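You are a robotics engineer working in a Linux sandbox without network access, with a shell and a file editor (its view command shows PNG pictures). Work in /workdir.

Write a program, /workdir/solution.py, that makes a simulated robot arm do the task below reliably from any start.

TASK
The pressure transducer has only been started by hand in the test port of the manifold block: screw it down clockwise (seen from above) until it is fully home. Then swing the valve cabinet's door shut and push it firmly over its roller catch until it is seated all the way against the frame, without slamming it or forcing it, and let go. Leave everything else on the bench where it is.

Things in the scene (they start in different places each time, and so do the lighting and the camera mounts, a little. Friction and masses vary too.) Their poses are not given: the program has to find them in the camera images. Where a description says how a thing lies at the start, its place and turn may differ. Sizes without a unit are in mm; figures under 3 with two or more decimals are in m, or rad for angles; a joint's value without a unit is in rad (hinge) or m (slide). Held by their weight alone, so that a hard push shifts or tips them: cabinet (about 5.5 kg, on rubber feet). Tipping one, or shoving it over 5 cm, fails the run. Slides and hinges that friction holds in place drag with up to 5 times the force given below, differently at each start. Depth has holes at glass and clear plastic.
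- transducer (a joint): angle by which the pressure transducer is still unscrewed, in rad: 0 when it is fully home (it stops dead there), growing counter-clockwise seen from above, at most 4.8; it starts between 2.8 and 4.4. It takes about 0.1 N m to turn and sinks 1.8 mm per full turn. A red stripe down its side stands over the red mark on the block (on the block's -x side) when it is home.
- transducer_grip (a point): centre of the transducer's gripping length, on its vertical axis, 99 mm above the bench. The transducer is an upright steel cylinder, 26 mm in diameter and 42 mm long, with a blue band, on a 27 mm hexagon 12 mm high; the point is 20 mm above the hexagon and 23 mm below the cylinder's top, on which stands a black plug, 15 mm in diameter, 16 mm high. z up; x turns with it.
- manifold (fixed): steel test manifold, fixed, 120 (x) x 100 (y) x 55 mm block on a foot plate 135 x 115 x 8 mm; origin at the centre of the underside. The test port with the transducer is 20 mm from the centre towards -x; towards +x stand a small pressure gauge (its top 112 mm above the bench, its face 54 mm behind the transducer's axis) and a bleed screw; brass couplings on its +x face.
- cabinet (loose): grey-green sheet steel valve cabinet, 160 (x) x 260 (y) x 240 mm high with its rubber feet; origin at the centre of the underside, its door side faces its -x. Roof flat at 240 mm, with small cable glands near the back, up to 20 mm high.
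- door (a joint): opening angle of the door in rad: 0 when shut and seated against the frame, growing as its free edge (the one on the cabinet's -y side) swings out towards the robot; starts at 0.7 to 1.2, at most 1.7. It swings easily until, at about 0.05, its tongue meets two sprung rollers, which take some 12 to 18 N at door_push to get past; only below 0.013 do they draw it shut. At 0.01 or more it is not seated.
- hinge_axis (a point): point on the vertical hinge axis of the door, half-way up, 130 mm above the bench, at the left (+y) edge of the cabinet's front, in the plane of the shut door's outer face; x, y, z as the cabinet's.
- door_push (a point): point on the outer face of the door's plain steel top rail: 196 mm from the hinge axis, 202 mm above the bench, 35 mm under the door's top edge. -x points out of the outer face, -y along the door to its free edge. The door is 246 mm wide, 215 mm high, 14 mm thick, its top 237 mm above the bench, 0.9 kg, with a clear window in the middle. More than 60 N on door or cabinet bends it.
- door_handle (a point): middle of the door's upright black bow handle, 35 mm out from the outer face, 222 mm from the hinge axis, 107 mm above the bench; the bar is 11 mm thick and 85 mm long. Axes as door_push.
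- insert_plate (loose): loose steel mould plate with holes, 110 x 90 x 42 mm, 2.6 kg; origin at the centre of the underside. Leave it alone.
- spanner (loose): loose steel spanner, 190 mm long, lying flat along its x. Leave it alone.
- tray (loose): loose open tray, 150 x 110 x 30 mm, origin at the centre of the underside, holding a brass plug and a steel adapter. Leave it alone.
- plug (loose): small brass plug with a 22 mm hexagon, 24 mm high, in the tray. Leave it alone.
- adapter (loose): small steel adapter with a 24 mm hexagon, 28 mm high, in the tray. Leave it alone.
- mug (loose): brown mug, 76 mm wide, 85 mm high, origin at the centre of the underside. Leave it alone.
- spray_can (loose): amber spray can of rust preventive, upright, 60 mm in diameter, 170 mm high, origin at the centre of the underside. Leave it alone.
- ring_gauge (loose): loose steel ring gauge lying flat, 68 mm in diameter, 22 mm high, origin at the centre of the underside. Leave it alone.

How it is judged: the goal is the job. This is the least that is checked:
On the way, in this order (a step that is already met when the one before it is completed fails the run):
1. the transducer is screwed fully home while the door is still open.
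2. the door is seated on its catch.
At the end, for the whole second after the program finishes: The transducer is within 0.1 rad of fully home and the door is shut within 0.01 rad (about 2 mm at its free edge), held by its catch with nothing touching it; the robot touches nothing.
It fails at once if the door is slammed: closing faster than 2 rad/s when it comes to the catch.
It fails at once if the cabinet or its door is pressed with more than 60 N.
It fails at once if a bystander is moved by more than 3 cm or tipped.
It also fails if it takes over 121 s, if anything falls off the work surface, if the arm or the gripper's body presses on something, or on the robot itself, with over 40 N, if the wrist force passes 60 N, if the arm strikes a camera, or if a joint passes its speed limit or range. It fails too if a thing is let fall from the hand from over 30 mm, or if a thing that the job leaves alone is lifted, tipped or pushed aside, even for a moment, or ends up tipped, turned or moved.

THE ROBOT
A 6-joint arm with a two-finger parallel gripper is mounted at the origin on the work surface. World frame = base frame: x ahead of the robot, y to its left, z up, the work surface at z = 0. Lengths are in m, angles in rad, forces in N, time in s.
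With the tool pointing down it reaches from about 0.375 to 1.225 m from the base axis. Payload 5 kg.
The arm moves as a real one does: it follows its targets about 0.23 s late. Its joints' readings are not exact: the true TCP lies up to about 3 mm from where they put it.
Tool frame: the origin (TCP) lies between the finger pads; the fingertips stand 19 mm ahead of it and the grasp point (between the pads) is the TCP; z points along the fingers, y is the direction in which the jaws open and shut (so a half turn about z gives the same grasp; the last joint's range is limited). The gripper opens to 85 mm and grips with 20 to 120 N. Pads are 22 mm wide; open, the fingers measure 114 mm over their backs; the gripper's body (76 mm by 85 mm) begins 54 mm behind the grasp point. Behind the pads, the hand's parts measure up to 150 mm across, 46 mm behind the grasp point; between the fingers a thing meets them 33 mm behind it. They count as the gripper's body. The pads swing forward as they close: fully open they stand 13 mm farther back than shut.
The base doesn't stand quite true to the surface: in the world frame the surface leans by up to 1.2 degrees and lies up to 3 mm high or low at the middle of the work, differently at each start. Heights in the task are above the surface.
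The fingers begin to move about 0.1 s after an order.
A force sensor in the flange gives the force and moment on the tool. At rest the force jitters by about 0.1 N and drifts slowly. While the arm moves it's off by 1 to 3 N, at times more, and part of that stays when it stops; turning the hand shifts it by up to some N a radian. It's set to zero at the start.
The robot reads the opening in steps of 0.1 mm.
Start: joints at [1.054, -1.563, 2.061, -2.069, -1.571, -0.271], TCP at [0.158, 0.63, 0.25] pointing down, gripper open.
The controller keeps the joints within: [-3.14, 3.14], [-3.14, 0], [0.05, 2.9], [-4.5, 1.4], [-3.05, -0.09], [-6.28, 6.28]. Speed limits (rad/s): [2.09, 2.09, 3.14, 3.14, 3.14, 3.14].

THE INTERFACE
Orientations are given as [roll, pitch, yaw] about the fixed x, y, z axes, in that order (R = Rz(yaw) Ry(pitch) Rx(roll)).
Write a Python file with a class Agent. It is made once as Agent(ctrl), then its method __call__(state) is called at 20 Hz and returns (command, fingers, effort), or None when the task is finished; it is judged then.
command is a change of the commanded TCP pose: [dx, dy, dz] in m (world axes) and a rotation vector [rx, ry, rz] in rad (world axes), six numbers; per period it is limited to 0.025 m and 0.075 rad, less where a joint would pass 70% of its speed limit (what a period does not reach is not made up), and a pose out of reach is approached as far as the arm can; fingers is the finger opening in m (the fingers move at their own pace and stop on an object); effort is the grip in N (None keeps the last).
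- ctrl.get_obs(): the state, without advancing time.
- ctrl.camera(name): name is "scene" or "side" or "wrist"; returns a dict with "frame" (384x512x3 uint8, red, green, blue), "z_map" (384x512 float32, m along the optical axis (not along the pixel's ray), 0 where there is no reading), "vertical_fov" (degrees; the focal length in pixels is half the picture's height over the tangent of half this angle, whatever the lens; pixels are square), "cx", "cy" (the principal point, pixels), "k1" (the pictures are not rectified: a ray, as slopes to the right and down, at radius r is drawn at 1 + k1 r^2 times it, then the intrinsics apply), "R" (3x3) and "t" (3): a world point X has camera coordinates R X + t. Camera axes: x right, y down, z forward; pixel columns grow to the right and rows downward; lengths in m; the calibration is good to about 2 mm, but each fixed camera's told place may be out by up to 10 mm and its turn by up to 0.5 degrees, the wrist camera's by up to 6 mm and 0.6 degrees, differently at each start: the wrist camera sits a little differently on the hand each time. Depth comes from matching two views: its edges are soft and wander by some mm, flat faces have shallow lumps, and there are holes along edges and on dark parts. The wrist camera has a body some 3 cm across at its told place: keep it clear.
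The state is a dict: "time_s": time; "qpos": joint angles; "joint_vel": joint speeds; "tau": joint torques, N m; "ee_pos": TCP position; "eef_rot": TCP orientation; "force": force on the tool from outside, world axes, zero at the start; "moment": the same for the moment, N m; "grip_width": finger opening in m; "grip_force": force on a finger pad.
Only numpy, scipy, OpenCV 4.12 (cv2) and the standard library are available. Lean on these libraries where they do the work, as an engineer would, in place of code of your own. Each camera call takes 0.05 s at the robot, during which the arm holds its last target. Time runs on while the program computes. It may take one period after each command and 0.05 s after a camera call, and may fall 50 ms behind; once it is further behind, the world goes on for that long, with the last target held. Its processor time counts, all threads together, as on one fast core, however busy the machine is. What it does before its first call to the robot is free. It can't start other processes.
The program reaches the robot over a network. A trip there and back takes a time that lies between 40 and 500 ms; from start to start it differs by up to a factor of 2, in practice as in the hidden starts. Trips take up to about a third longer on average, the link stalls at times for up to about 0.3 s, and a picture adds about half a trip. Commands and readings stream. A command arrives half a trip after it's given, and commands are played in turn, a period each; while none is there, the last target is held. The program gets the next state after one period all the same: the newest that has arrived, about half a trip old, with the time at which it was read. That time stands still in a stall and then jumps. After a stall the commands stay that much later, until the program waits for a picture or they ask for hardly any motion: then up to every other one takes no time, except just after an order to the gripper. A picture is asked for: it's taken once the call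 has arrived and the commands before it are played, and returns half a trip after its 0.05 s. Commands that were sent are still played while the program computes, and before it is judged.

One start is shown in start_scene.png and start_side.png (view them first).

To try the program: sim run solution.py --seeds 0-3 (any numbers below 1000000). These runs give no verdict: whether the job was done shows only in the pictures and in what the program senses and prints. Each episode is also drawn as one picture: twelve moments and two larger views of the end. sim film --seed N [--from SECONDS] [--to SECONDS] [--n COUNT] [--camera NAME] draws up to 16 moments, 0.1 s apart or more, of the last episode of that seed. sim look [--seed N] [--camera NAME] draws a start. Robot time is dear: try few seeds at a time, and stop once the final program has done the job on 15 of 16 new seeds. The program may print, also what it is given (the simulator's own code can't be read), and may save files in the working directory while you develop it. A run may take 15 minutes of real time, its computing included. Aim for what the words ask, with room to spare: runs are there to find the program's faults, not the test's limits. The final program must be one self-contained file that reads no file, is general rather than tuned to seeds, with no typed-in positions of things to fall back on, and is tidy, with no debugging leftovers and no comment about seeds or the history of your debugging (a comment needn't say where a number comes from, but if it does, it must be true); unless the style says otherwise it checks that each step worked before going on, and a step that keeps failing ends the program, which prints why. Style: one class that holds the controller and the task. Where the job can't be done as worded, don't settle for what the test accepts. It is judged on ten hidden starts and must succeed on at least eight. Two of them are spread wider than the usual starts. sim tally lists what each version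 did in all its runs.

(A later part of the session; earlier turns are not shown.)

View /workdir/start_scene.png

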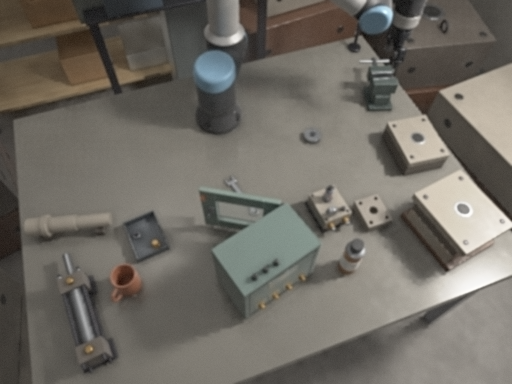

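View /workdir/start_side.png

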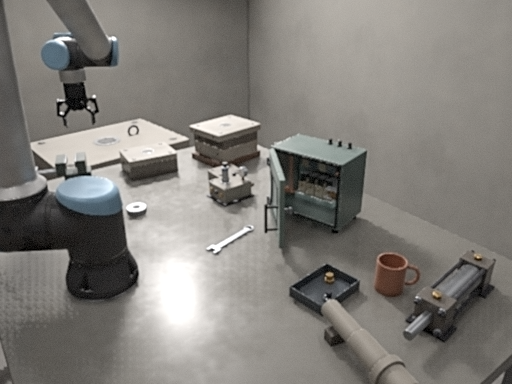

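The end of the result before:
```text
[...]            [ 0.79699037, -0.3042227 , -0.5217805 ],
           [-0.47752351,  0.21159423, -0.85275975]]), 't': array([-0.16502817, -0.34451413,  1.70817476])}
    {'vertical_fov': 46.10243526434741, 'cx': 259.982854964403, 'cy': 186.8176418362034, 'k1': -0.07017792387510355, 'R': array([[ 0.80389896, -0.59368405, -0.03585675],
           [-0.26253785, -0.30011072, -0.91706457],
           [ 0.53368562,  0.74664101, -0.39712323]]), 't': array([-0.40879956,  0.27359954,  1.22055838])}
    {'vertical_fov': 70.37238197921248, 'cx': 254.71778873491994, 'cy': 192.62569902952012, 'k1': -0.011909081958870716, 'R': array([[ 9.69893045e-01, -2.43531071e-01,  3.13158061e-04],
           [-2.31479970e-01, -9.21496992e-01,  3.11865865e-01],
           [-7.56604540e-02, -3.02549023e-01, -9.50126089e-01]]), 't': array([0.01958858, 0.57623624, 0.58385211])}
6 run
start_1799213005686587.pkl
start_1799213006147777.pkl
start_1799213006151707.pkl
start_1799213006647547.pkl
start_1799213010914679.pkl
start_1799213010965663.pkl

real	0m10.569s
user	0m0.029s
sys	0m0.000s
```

```bash
cd /workdir/data; mv start_1799213006151707.pkl s0.pkl; mv start_1799213006647547.pkl s1.pkl; mv start_1799213006147777.pkl s2.pkl; mv start_1799213005686587.pkl s3.pkl; mv start_1799213010965663.pkl s4.pkl; mv start_1799213010914679.pkl s5.pkl; cd ..
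cat > util.py <<'E'
import numpy as np, cv2, pickle
def cloud(c):
    z=c['z_map']; h,w=z.shape; f=h/2/np.tan(np.radians(c['vertical_fov'])/2)
    u,v=np.meshgrid(np.arange(w),np.arange(h))
    xd=(u-c['cx'])/f; yd=(v-c['cy'])/f; x=xd.copy(); y=yd.copy()
    for _ in range(5):
        s=1+c['k1']*(x*x+y*y); x=xd/s; y=yd/s
    P=np.stack([x*z,y*z,z],-1)
    return (P-c['t'])@c['R'], z>0
def topview(P,col,x0,x1,y0,y1,res,zmax=.3):
    H=int((x1-x0)/res); W=int((y1-y0)/res)
    i=((x1-P[:,0])/res).astype(int); j=((y1-P[:,1])/res).astype(int)
    ok=(i>=0)&(i<H)&(j>=0)&(j<W)&(P[:,2]<zmax)
    o=np.argsort(P[ok,2]); i=i[ok][o]; j=j[ok][o]
    a=np.zeros((H,W,3),np.uint8); b=a.copy()
    a[i,j]=col[ok][o][:,::-1]
    b[i,j]=cv2.applyColorMap(np.clip((P[ok,2][o]+.02)/(zmax+.02)*255,0,255).astype(np.uint8)[:,None],cv2.COLORMAP_TURBO)[:,0]
    return a,b
E
python3 -c "
from util import *
rows=[]
for s in range(6):
    d=pickle.load(open(f'data/s{s}.pkl','rb'))
    r=[]
    for n in ('scene','side'):
        P,ok=cloud(d[n]); print(n,-d[n]['R'].T@d[n]['t'])
        a,b=topview(P[ok],d[n]['frame'][ok],.2,1.2,-.5,.7,.003)
        r+=[a,b]
    rows.append(np.hstack(r))
print(-d['wrist']['R'].T@d['wrist']['t'])
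cv2.imwrite('a.png',np.vstack(rows[:3]));cv2.imwrite('b.png',np.vstack(rows[3:]))
"
```

View /workdir/a.png

View /workdir/b.png

```text
scene [ 1.14304837 -0.2957405   1.30197191]
side [-0.23146132 -1.07751882  0.70816243]
scene [ 1.16788784 -0.30010077  1.24958877]
side [-0.21979423 -1.05485027  0.74488771]
scene [ 1.15609043 -0.28966035  1.28240733]
side [-0.23726429 -1.05960515  0.73677358]
scene [ 1.13551703 -0.29381706  1.29483646]
side [-0.26629669 -1.04595737  0.69619706]
scene [ 1.17340769 -0.25797434  1.28495205]
side [-0.20770042 -1.08151625  0.76159877]
scene [ 1.15130118 -0.31297015  1.28075782]
side [-0.25093068 -1.07190657  0.7209623 ]
[0.15856284 0.71241428 0.37501857]
```

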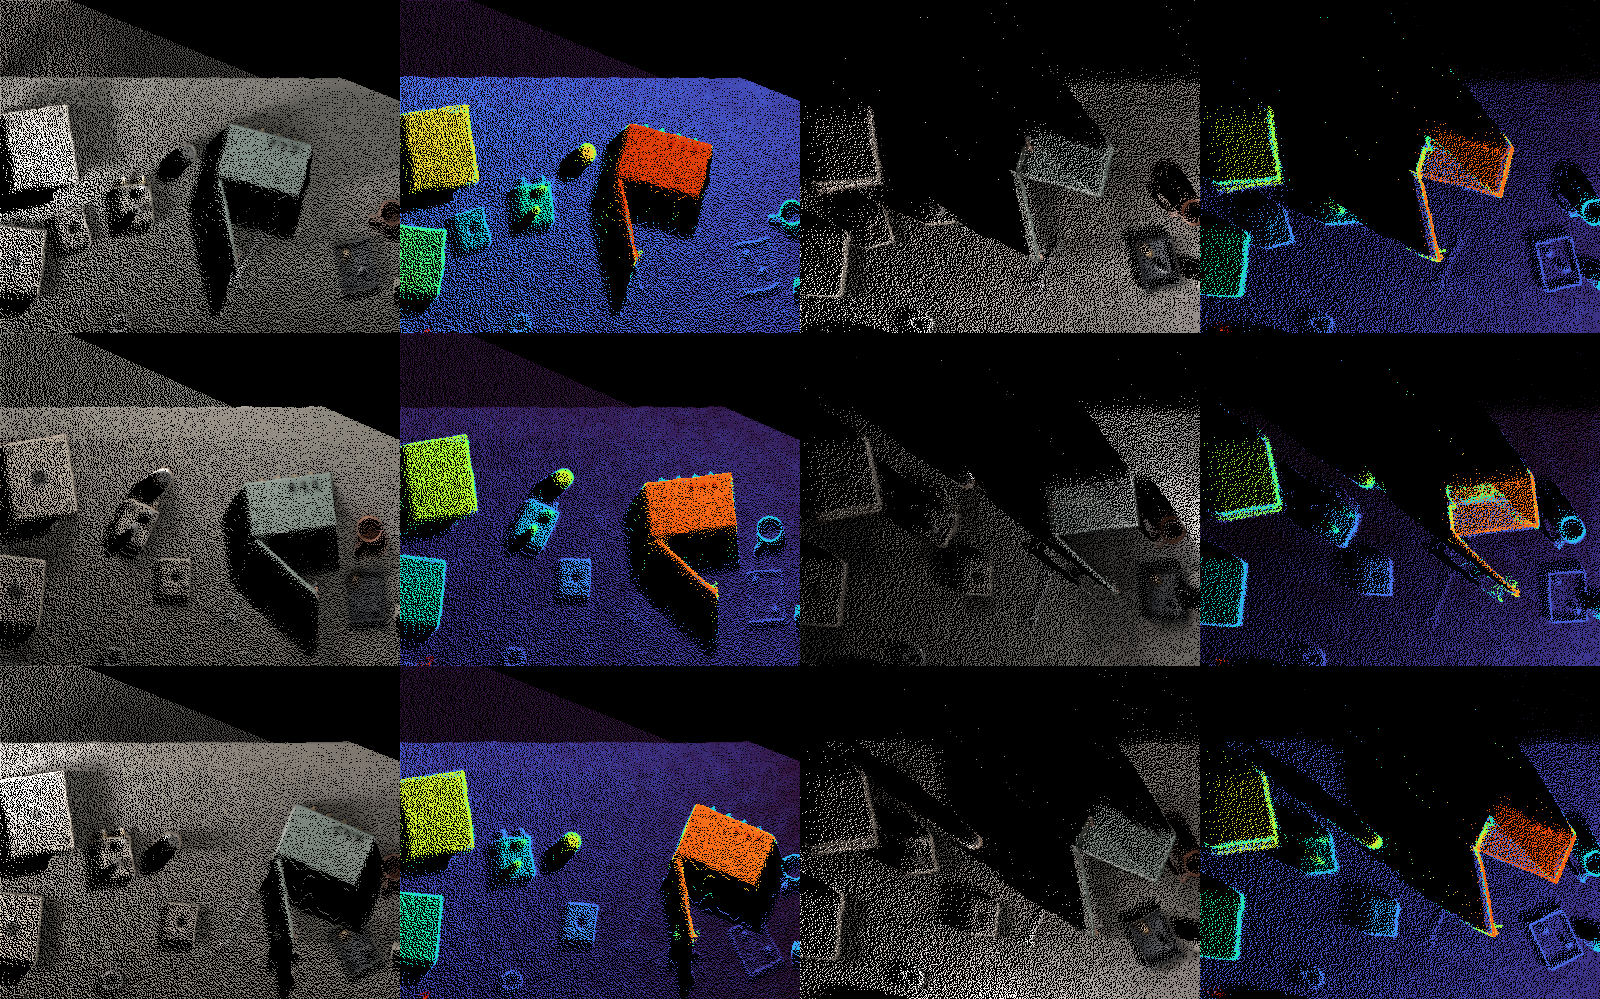

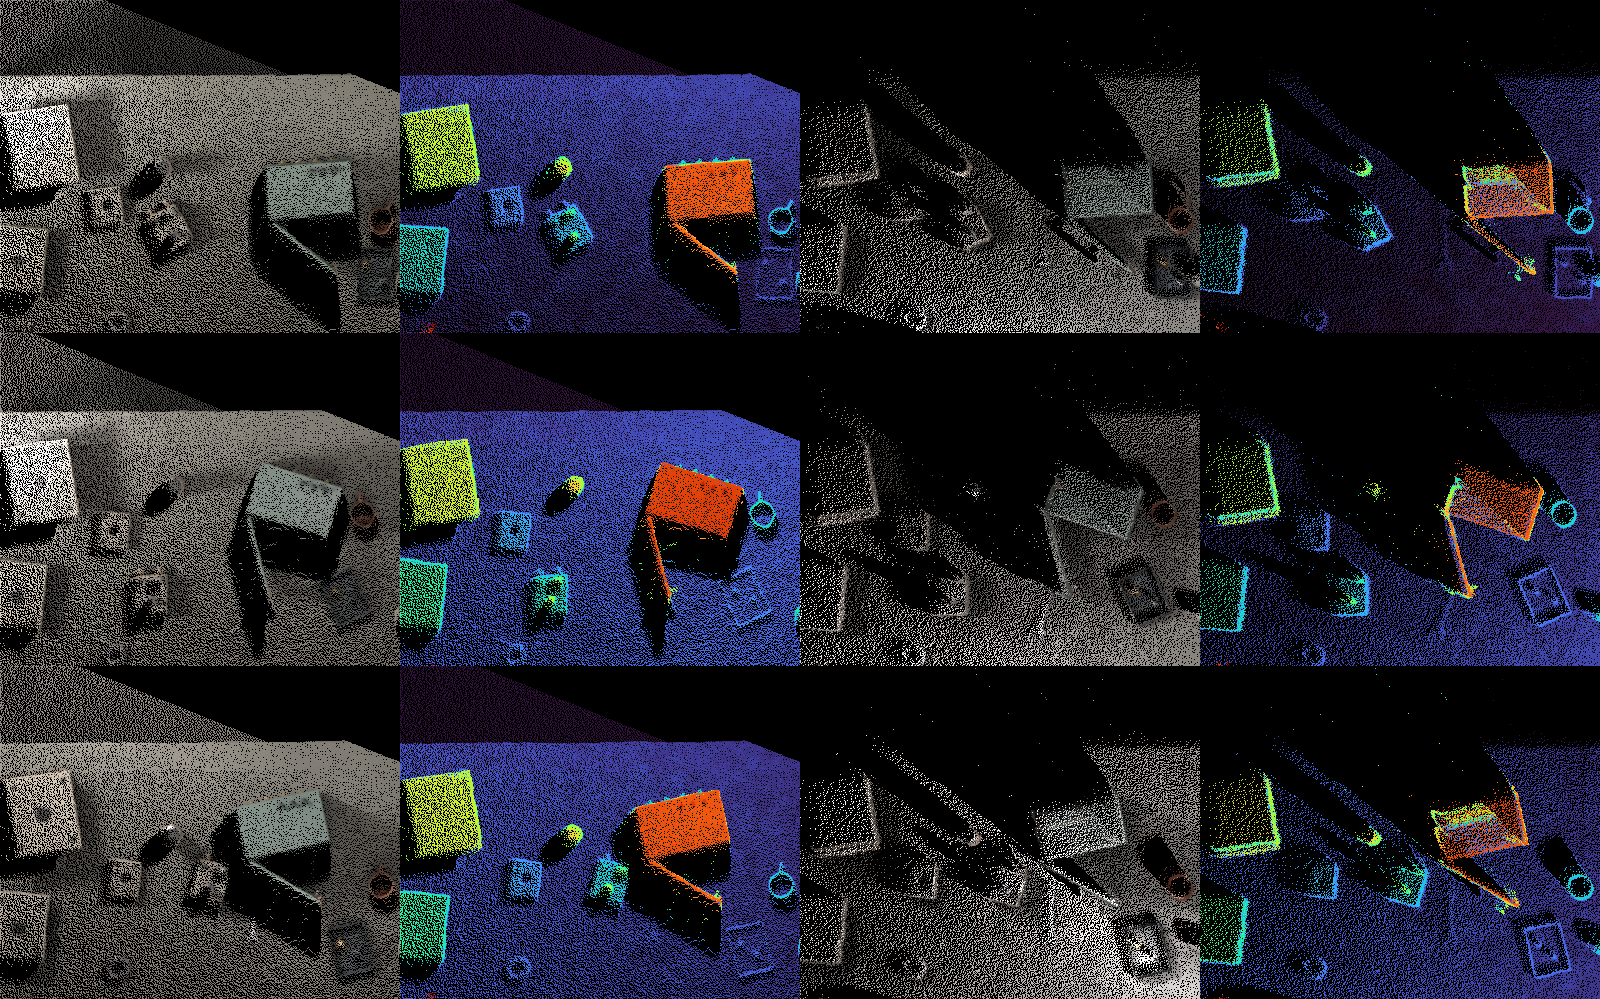

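```bash
cd /workdir; cat > probe.py <<'E'
import numpy as np, cv2, pickle, time
from scipy.spatial.transform import Rotation as Rot
from scipy.spatial import cKDTree
from scipy import ndimage
DT=.05
def cloud(c):
    z=c['z_map']; h,w=z.shape; f=h/2/np.tan(np.radians(c['vertical_fov'])/2)
    u,v=np.meshgrid(np.arange(w),np.arange(h))
    xd=(u-c['cx'])/f; yd=(v-c['cy'])/f; x=xd.copy(); y=yd.copy()
    for _ in range(4):
        s=1+c['k1']*(x*x+y*y); x=xd/s; y=yd/s
    P=np.stack([x*z,y*z,z],-1)
    return ((P-c['t'])@c['R'])[z>0]
def plane(P):
    Q=P[(abs(P[:,2])<.04)&(np.hypot(P[:,0],P[:,1])<1.1)][::7]
    A=np.c_[Q[:,:2],np.ones(len(Q))]; k=np.ones(len(Q),bool)
    for tol in (.015,.008,.005,.004):
        c=np.linalg.lstsq(A[k],Q[k,2],rcond=None)[0]; k=abs(A@c-Q[:,2])<tol
    return c
def coarse(c):
    P=cloud(c); pl=plane(P); P[:,2]-=P[:,:2]@pl[:2]+pl[2]
    r=np.hypot(P[:,0],P[:,1]); P=P[(r>.3)&(r<1.2)&(P[:,2]>-.02)&(P[:,2]<.3)]
    T=cKDTree(P[:,:2]); C=P[(P[:,2]>.105)&(P[:,2]<.15)]
    C=C[np.unique((C[:,:2]/.006).round(),axis=0,return_index=True)[1]]
    sc=[]
    for p,idx in zip(C,T.query_ball_point(C[:,:2],.04)):
        Q=P[idx]; d=np.hypot(*(Q[:,:2]-p[:2]).T); ring=Q[d>.02,2]; core=Q[d<.012,2]
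        sc.append(np.sum(abs(ring-.055)<.01)/(len(ring)+10)*np.mean(core>.1)*(core.max()<.155)*(core.max()>.118))
    sc=np.array(sc); b=C[sc.argmax()]
    far=np.hypot(*(C[:,:2]-b[:2]).T)>.03
    roof=P[abs(P[:,2]-.24)<.012]
    print('tr',b.round(3),sc.max().round(2),'next',sc[far].max().round(2),C[far][sc[far].argmax()].round(3),'plane',pl.round(4))
    return pl,b,np.median(roof,0)
class Agent:
    def __init__(s,c): s.c=c; s.g=None; s.w=.085; s.rec=[]
    def __call__(s,st):
        s.st=st
        if s.g is None:
            s.p=np.array(st['ee_pos']); s.yaw=st['eef_rot'][2]; s.g=s.task()
        return next(s.g,None)
    def move(s,p,yaw,v=.25,w=1.2):
        p=np.array(p,float); p0=s.p; y0=s.yaw
        n=int(max(np.linalg.norm(p-p0)/v,abs(yaw-y0)/w,.2)*1.57/DT)+1
        for i in range(1,n+1):
            a=.5-.5*np.cos(np.pi*i/n); q=p0+a*(p-p0); y=y0+a*(yaw-y0)
            cmd=np.r_[q-s.p,0,0,y-s.yaw]; s.p=q; s.yaw=y
            yield cmd,s.w,None
    def snap(s,tag):
        for i in range(40):
            yield np.zeros(6),s.w,None
            if np.linalg.norm(s.st['ee_pos']-s.p)<.001 and abs(s.st['joint_vel']).max()<.01: break
        print(tag,i,s.st['time_s'],(s.st['ee_pos']-s.p).round(4),s.st['eef_rot'].round(4),s.yaw,s.st['force'].round(2),s.st['moment'].round(3))
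        s.rec.append((tag,s.st,s.c.camera('wrist')))
    def task(s):
        sc=s.c.camera('scene'); pl,b,roof=coarse(sc); s.rec.append(('scene',s.st,sc))
        yield from s.move(s.p+[0,0,.08],s.yaw)
        yield from s.move([*b[:2],.31],np.pi/2); yield from s.snap('a')
        yield from s.move([*b[:2],.2],np.pi/2); yield from s.snap('low')
        yield from s.move([*b[:2],.165],np.pi/2); yield from s.snap('lower')
        yield from s.move([*b[:2],.2],np.pi); yield from s.snap('low2')
        yield from s.move([*b[:2],.2],np.pi*1.5); yield from s.snap('low3')
        yield from s.move([*b[:2],.31],np.pi*1.5); yield from s.snap('b')
        yield from s.move([roof[0]-.12,roof[1],.42],np.pi); yield from s.snap('cab')
        s.w=0.
        yield from s.move([roof[0]-.12,roof[1],.34],np.pi); yield from s.snap('cab2')
        pickle.dump(s.rec,open(f'data/probe_{b[0]:.2f}_{b[1]:.2f}.pkl','wb'))
E
python3 -c "
from probe import *
for s in range(6):
    d=pickle.load(open(f'data/s{s}.pkl','rb')); t=time.time(); coarse(d['scene']); print(time.time()-t)
"
```

```text
tr [0.564 0.299 0.125] 0.63 next 0.21 [0.55  0.077 0.12 ] plane [-0.006   0.0173  0.0178]
0.15918827056884766
tr [0.608 0.304 0.131] 0.61 next 0.14 [-0.617 -0.43   0.139] plane [-0.0147  0.0034  0.0021]
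0.1327211856842041
tr [0.601 0.356 0.127] 0.48 next 0.14 [0.145 0.658 0.127] plane [ 0.004   0.0224 -0.0096]
0.13063454627990723
tr [0.485 0.179 0.129] 0.57 next 0.12 [0.142 0.643 0.119] plane [ 0.0224  0.0032 -0.0169]
0.1409599781036377
tr [0.391 0.249 0.131] 0.42 next 0.12 [0.142 0.655 0.128] plane [-0.0162 -0.0027  0.0209]
0.1275501251220703
tr [0.53  0.075 0.132] 0.48 next 0.12 [0.156 0.667 0.125] plane [-0.004   0.0141  0.0043]
0.1504826545715332
```

```bash
cd /workdir; sim run probe.py --seeds 1-2; ls data
```

```text
seed 1: ran (31.74 s, 0.12 s of it while the program computed)
  peaks (forces smoothed over 0.04 s; joint_speed as a share of its limit): {'wrist_N': 1.08, 'joint_speed': 0.35}
  printed:
    tr [0.608 0.304 0.131] 0.61 next 0.14 [-0.617 -0.43   0.139] plane [-0.0147  0.0034  0.0021]
    a 21 5.725 [-0.0005  0.0003  0.    ] [ 3.1416e+00 -1.0000e-04  1.5705e+00] 1.5707963267948966 [ 0.51  1.3  -0.01] [-0.012  0.001  0.009]
    low 20 8.4333 [-0.     -0.      0.0005] [-3.1415e+00 -1.0000e-04  1.5708e+00] 1.5707963267948966 [1.02 1.32 0.19] [-0.002 -0.001 -0.006]
    lower 20 10.6417 [-0.     -0.      0.0005] [-3.1415e+00 -1.0000e-04  1.5708e+00] 1.5707963267948966 [1.36 1.04 0.16] [ 0.008 -0.028 -0.006]
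    low2 22 14.6917 [ 0. -0. -0.] [ 3.1416e+00 -1.0000e-04  3.1407e+00] 3.141592653589793 [ 0.12  8.48 -0.69] [ 0.053 -0.009 -0.137]
    low3 24 18.9 [ 0. -0.  0.] [ 3.1416e+00 -1.0000e-04 -1.5717e+00] 4.71238898038469 [-6.93  7.45 -0.21] [ 0.052  0.023 -0.15 ]
    b 22 21.6 [ 0.0001  0.     -0.0004] [-3.1414e+00 -1.0000e-04 -1.5708e+00] 4.71238898038469 [-7.34  7.66 -0.13] [ 0.037  0.025 -0.151]
    cab 19 26.5167 [ 0.0001  0.0006 -0.0001] [ 3.1416e+00 -1.0000e-04 -3.1396e+00] 3.141592653589793 [ 0.62  8.68 -0.27] [ 0.029 -0.015 -0.15 ]
    cab2 21 29.1833 [-0.     -0.      0.0004] [ 3.1415e+00 -2.0000e-04  3.1416e+00] 3.141592653589793 [0.5  9.17 0.36] [ 0.043  0.013 -0.135]
seed 2: ran (31.22 s, 0.11 s of it while the program computed)
  peaks (forces smoothed over 0.04 s; joint_speed as a share of its limit): {'wrist_N': 1.06, 'joint_speed': 0.36}
  printed:
    tr [0.601 0.356 0.127] 0.48 next 0.14 [0.145 0.658 0.127] plane [ 0.004   0.0224 -0.0096]
    a 17 5.425 [-0.0004  0.0003  0.    ] [ 3.1416e+00 -1.0000e-04  1.5705e+00] 1.5707963267948966 [-0.39  0.65  0.18] [-0.01  -0.033  0.009]
    low 20 7.9667 [-0.     -0.      0.0004] [-3.1415e+00 -1.0000e-04  1.5708e+00] 1.5707963267948966 [0.26 0.05 0.23] [-0.007 -0.018  0.009]
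    lower 21 10.025 [-0.     -0.      0.0005] [-3.1415e+00 -1.0000e-04  1.5708e+00] 1.5707963267948966 [0.01 0.58 0.17] [-0.019 -0.009 -0.003]
    low2 21 14.175 [ 0. -0. -0.] [ 3.1416e+00 -1.0000e-04  3.1410e+00] 3.141592653589793 [-0.94  2.6  -0.62] [-0.023 -0.015  0.025]
    low3 20 18.175 [0. 0. 0.] [ 3.1416e+00 -1.0000e-04 -1.5717e+00] 4.71238898038469 [-3.43  0.9  -0.1 ] [-0.017 -0.04   0.002]
    b 21 20.6667 [ 0.      0.     -0.0003] [-3.1415e+00 -1.0000e-04 -1.5708e+00] 4.71238898038469 [-3.29  1.02 -0.53] [-0.011 -0.049  0.001]
    cab 19 26.3333 [ 0.0001  0.0008 -0.0001] [ 3.1416e+00 -1.0000e-04 -3.1395e+00] 3.141592653589793 [-1.7   2.83 -0.07] [-0.045 -0.014  0.034]
    cab2 19 28.8917 [-0.      0.      0.0005] [ 3.1415e+00 -2.0000e-04  3.1416e+00] 3.141592653589793 [-0.81  2.61  0.31] [-0.029 -0.016  0.021]
seed 1 drawn, picture: /workdir/pics/film_8_1.png
seed 2 drawn, picture: /workdir/pics/film_8_2.png
2 run
probe_0.60_0.36.pkl
probe_0.61_0.30.pkl
s0.pkl
s1.pkl
s2.pkl
s3.pkl
s4.pkl
s5.pkl
```

```bash
cd /workdir; python3 -c "
from util import *
for f,o in (('probe_0.61_0.30','a'),('probe_0.60_0.36','b')):
    r=pickle.load(open(f'data/{f}.pkl','rb'))[1:]
    im=[c['frame'][...,::-1] for _,_,c in r]
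    dz=[cv2.applyColorMap(np.clip(c['z_map']/.5*255,0,255).astype(np.uint8),cv2.COLORMAP_TURBO) for _,_,c in r]
    cv2.imwrite(o+'.png',np.vstack([np.hstack(im[:4]),np.hstack(dz[:4]),np.hstack(im[4:]),np.hstack(dz[4:])]))
"
```

View /workdir/a.png

View /workdir/b.png

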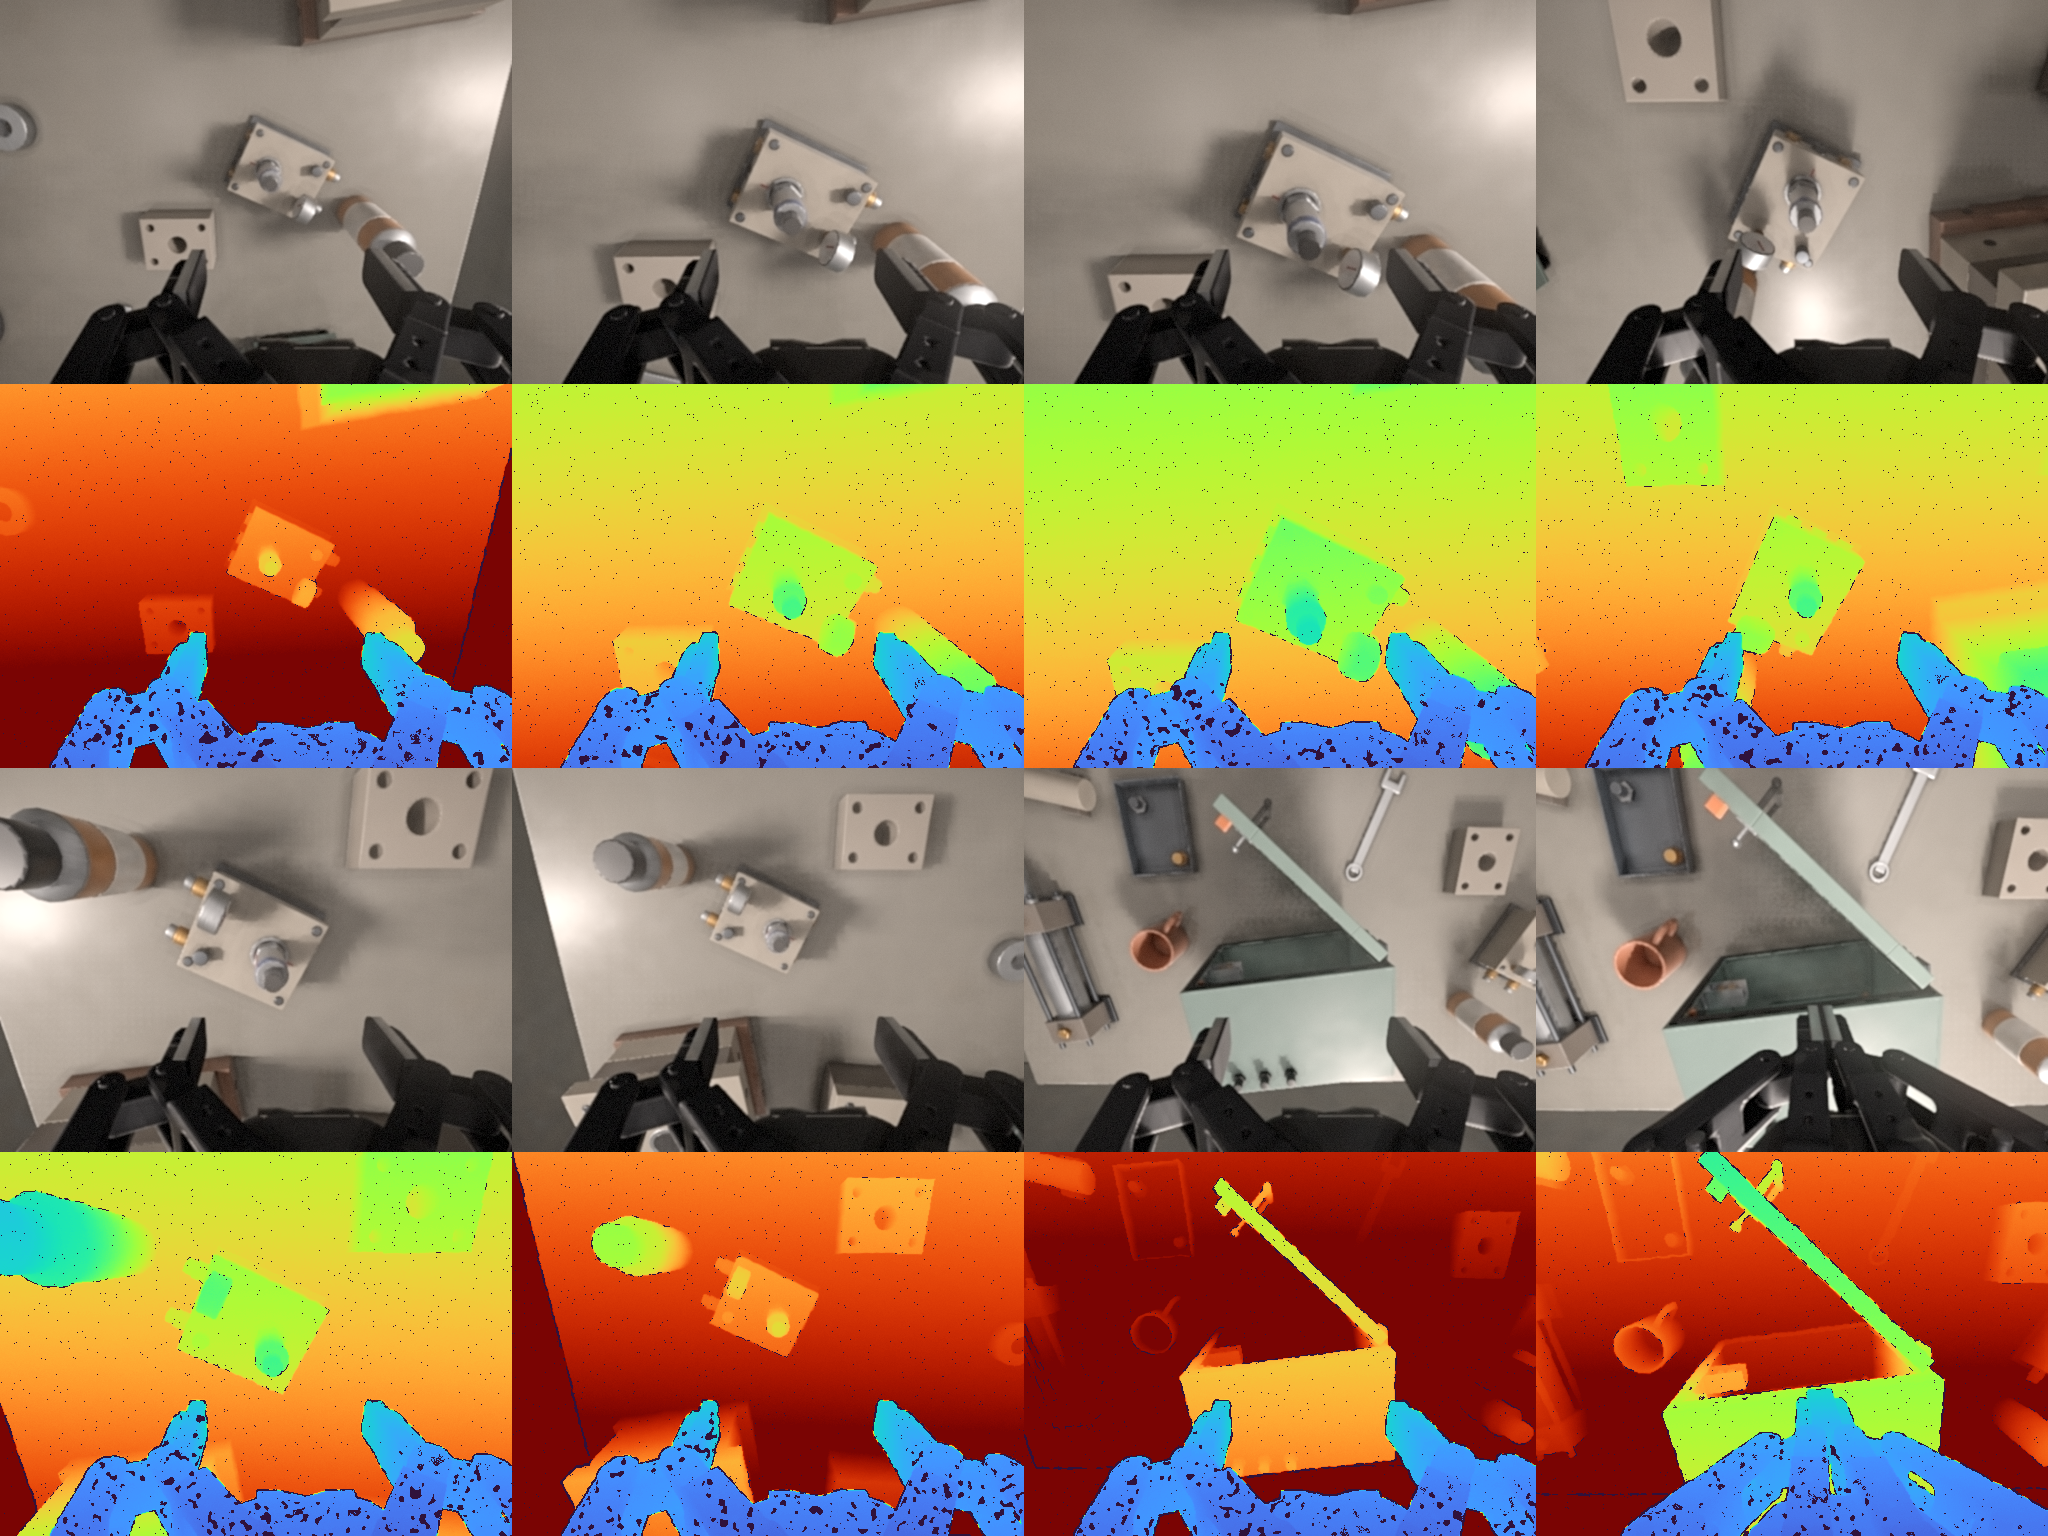

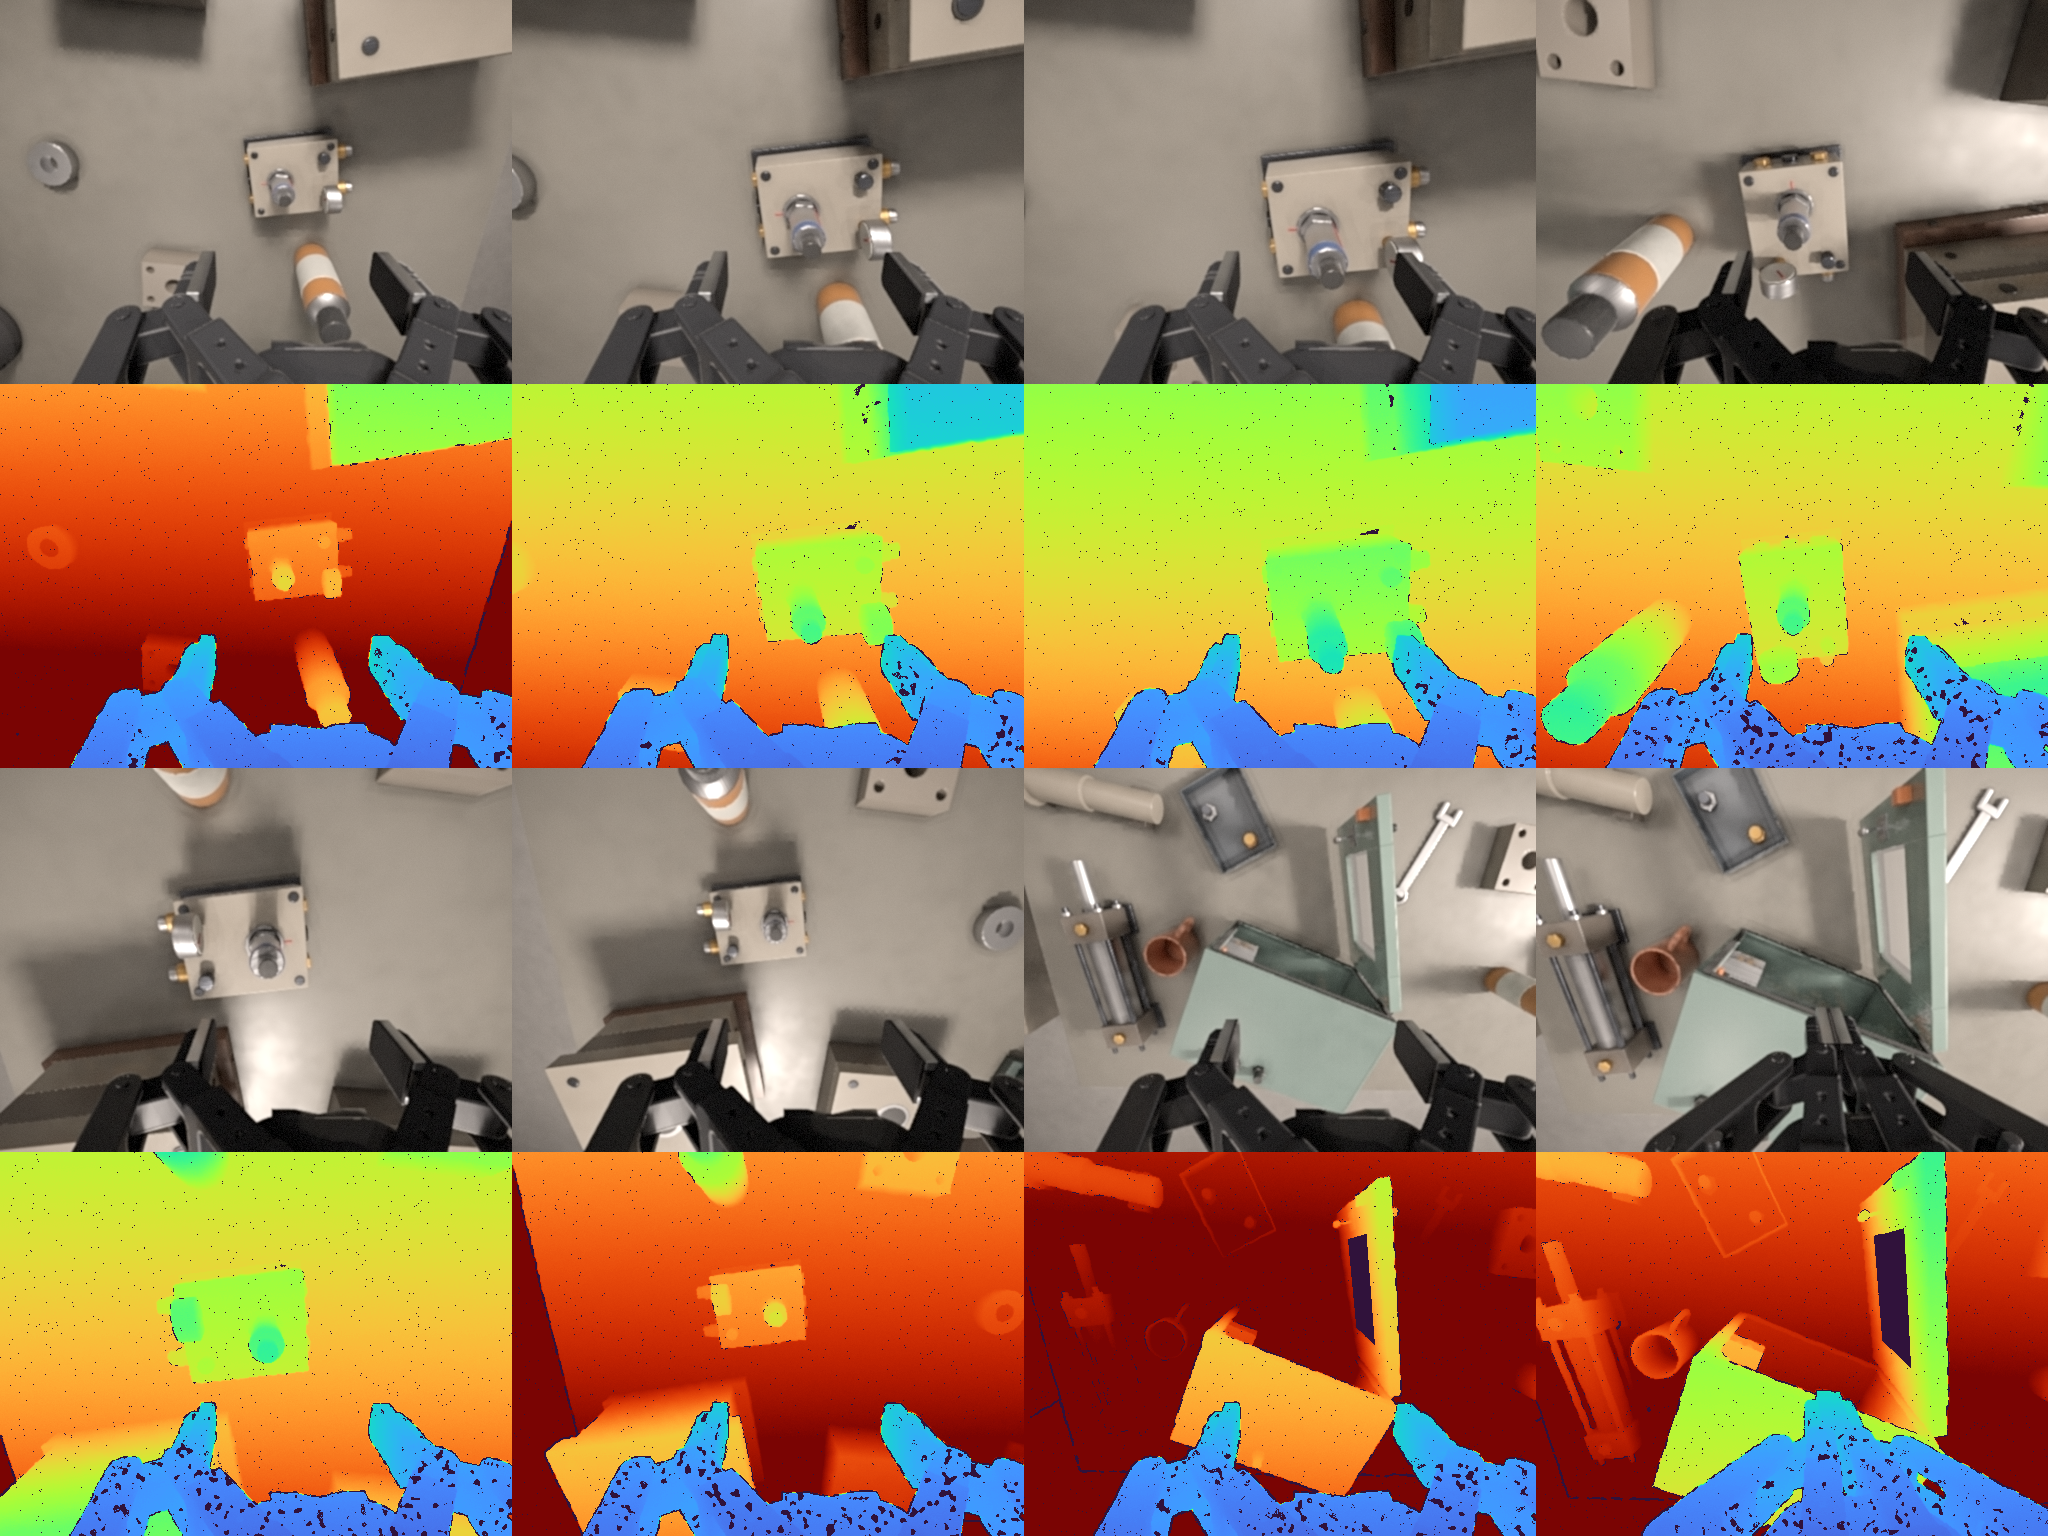

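```bash
cd /workdir; python3 -c "import matplotlib; print(matplotlib.__version__)"; cat > an.py <<'E'
from util import *
import probe
from scipy.optimize import least_squares
rows=[]
for f in ('probe_0.61_0.30','probe_0.60_0.36'):
    r=pickle.load(open(f'data/{f}.pkl','rb'))
    _,b,_=probe.coarse(r[0][2]); row=[];row2=[];row3=[]
    for tag,st,c in r[1:7]:
        P,ok=cloud(c); col=c['frame'][ok]; P=P[ok]; pl=probe.plane(P); Q=P.copy(); Q[:,2]-=P[:,:2]@pl[:2]+pl[2]
        d=np.hypot(*(Q[:,:2]-b[:2]).T)
        T=Q[(d<.025)&(Q[:,2]>.085)&(Q[:,2]<.145)]
        top=T[T[:,2]>.131]; c0=top[:,:2].mean(0)
        def res(x):
            rr=np.hypot(*(T[:,:2]-x[:2]).T); z=T[:,2]-x[2]
            def cyl(R,H):
                a=rr-R;b=z-H
                return np.hypot(np.maximum(a,0),np.maximum(b,0))+np.minimum(np.maximum(a,b),0)
            return np.minimum(cyl(.013,.122),cyl(.0075,.138))
        x=least_squares(res,[*c0,0],loss='soft_l1',f_scale=.001,x_scale=.001).x
        blk=Q[(d>.022)&(d<.036)&(abs(Q[:,2]-.055)<.012),2]
        print(tag,(pl*1000).round(1),'z@',round((b[:2]@pl[:2]+pl[2])*1000,1),'top',(top.mean(0)*1000).round(1),len(top),'fit',(x*1000).round(1),np.std(res(x)).round(4),np.median(blk).round(4))
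        im=np.full((300,300,3),255,np.uint8); m=(d<.03)&(Q[:,2]<.15)
        rr=np.hypot(*(Q[m,:2]-x[:2]).T)
        im[np.clip(((.145-Q[m,2])*3000).astype(int),0,299),np.clip((rr*6000).astype(int),0,299)]=0
        row.append(im)
        a,_=topview(Q[m],col[m],b[0]-.03,b[0]+.03,b[1]-.03,b[1]+.03,.001); row2.append(cv2.resize(a,(300,300),interpolation=0))
        pc=c['R']@np.r_[x[:2],.09]+c['t']; fl=192/np.tan(np.radians(c['vertical_fov']/2)); u=int(pc[0]/pc[2]*fl+c['cx']);v=int(pc[1]/pc[2]*fl+c['cy'])
        row3.append(cv2.resize(c['frame'][v-50:v+50,u-50:u+50,::-1],(300,300),interpolation=cv2.INTER_CUBIC))
    rows+= [np.hstack(row),np.hstack(row3)]
cv2.imwrite('a.png',np.vstack(rows))
E
python3 an.py
```

View /workdir/a.png

```text
tr [0.608 0.304 0.131] 0.61 next 0.14 [-0.617 -0.43   0.139] plane [-0.0147  0.0034  0.0021]
a [-16.5  -3.6  13.6] z@ 2.5 top [606.9 297.4 137.3] 145 fit [6.064e+02 2.962e+02 4.000e-01] 0.0009 0.0631
low [-16.5  -3.6  13.4] z@ 2.3 top [607.  298.5 137.3] 320 fit [6.070e+02 2.965e+02 4.000e-01] 0.0007 0.0631
lower [-16.5  -3.7  13.4] z@ 2.2 top [607.1 298.8 137.2] 497 fit [6.071e+02 2.969e+02 4.000e-01] 0.0008 0.0631
low2 [-10.1  -1.9   9.1] z@ 2.4 top [612.2 296.  137.3] 335 fit [6.139e+02 2.961e+02 5.000e-01] 0.0007 0.0631
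low3 [-11.8   4.5   8.2] z@ 2.4 top [614.8 301.3 137.5] 339 fit [6.145e+02 3.030e+02 4.000e-01] 0.0008 0.0631
b [-11.8   4.4   8.5] z@ 2.6 top [614.8 302.4 137.5] 157 fit [6.145e+02 3.037e+02 5.000e-01] 0.0014 0.0631
tr [0.601 0.356 0.127] 0.48 next 0.14 [0.145 0.658 0.127] plane [ 0.004   0.0224 -0.0096]
a [10.7 14.6 -3.6] z@ 8.0 top [612.6 337.3 136.6] 49 fit [6.154e+02 3.325e+02 6.000e-01] 0.0005 0.0631
low [10.8 14.5 -3.7] z@ 7.9 top [611.9 337.  136.6] 136 fit [6.148e+02 3.320e+02 5.000e-01] 0.0005 0.063
lower [10.8 14.4 -3.8] z@ 7.8 top [611.7 337.1 136.3] 220 fit [6.146e+02 3.322e+02 5.000e-01] 0.0005 0.063
low2 [ 7.1 20.8 -3.9] z@ 7.8 top [614.  340.2 137.2] 201 fit [6.181e+02 3.384e+02 6.000e-01] 0.0005 0.063
low3 [ 0.7 17.1  1.3] z@ 7.8 top [611.3 341.1 137.8] 347 fit [6.110e+02 3.428e+02 6.000e-01] 0.0016 0.0633
b [ 0.7 16.9  1.5] z@ 7.9 top [610.8 341.4 137.7] 153 fit [6.105e+02 3.429e+02 6.000e-01] 0.001 0.0632
Traceback (most recent call last):
  File "<string>", line 1, in <module>
    import matplotlib; print(matplotlib.__version__)
    ^^^^^^^^^^^^^^^^^
ModuleNotFoundError: No module named 'matplotlib'
```

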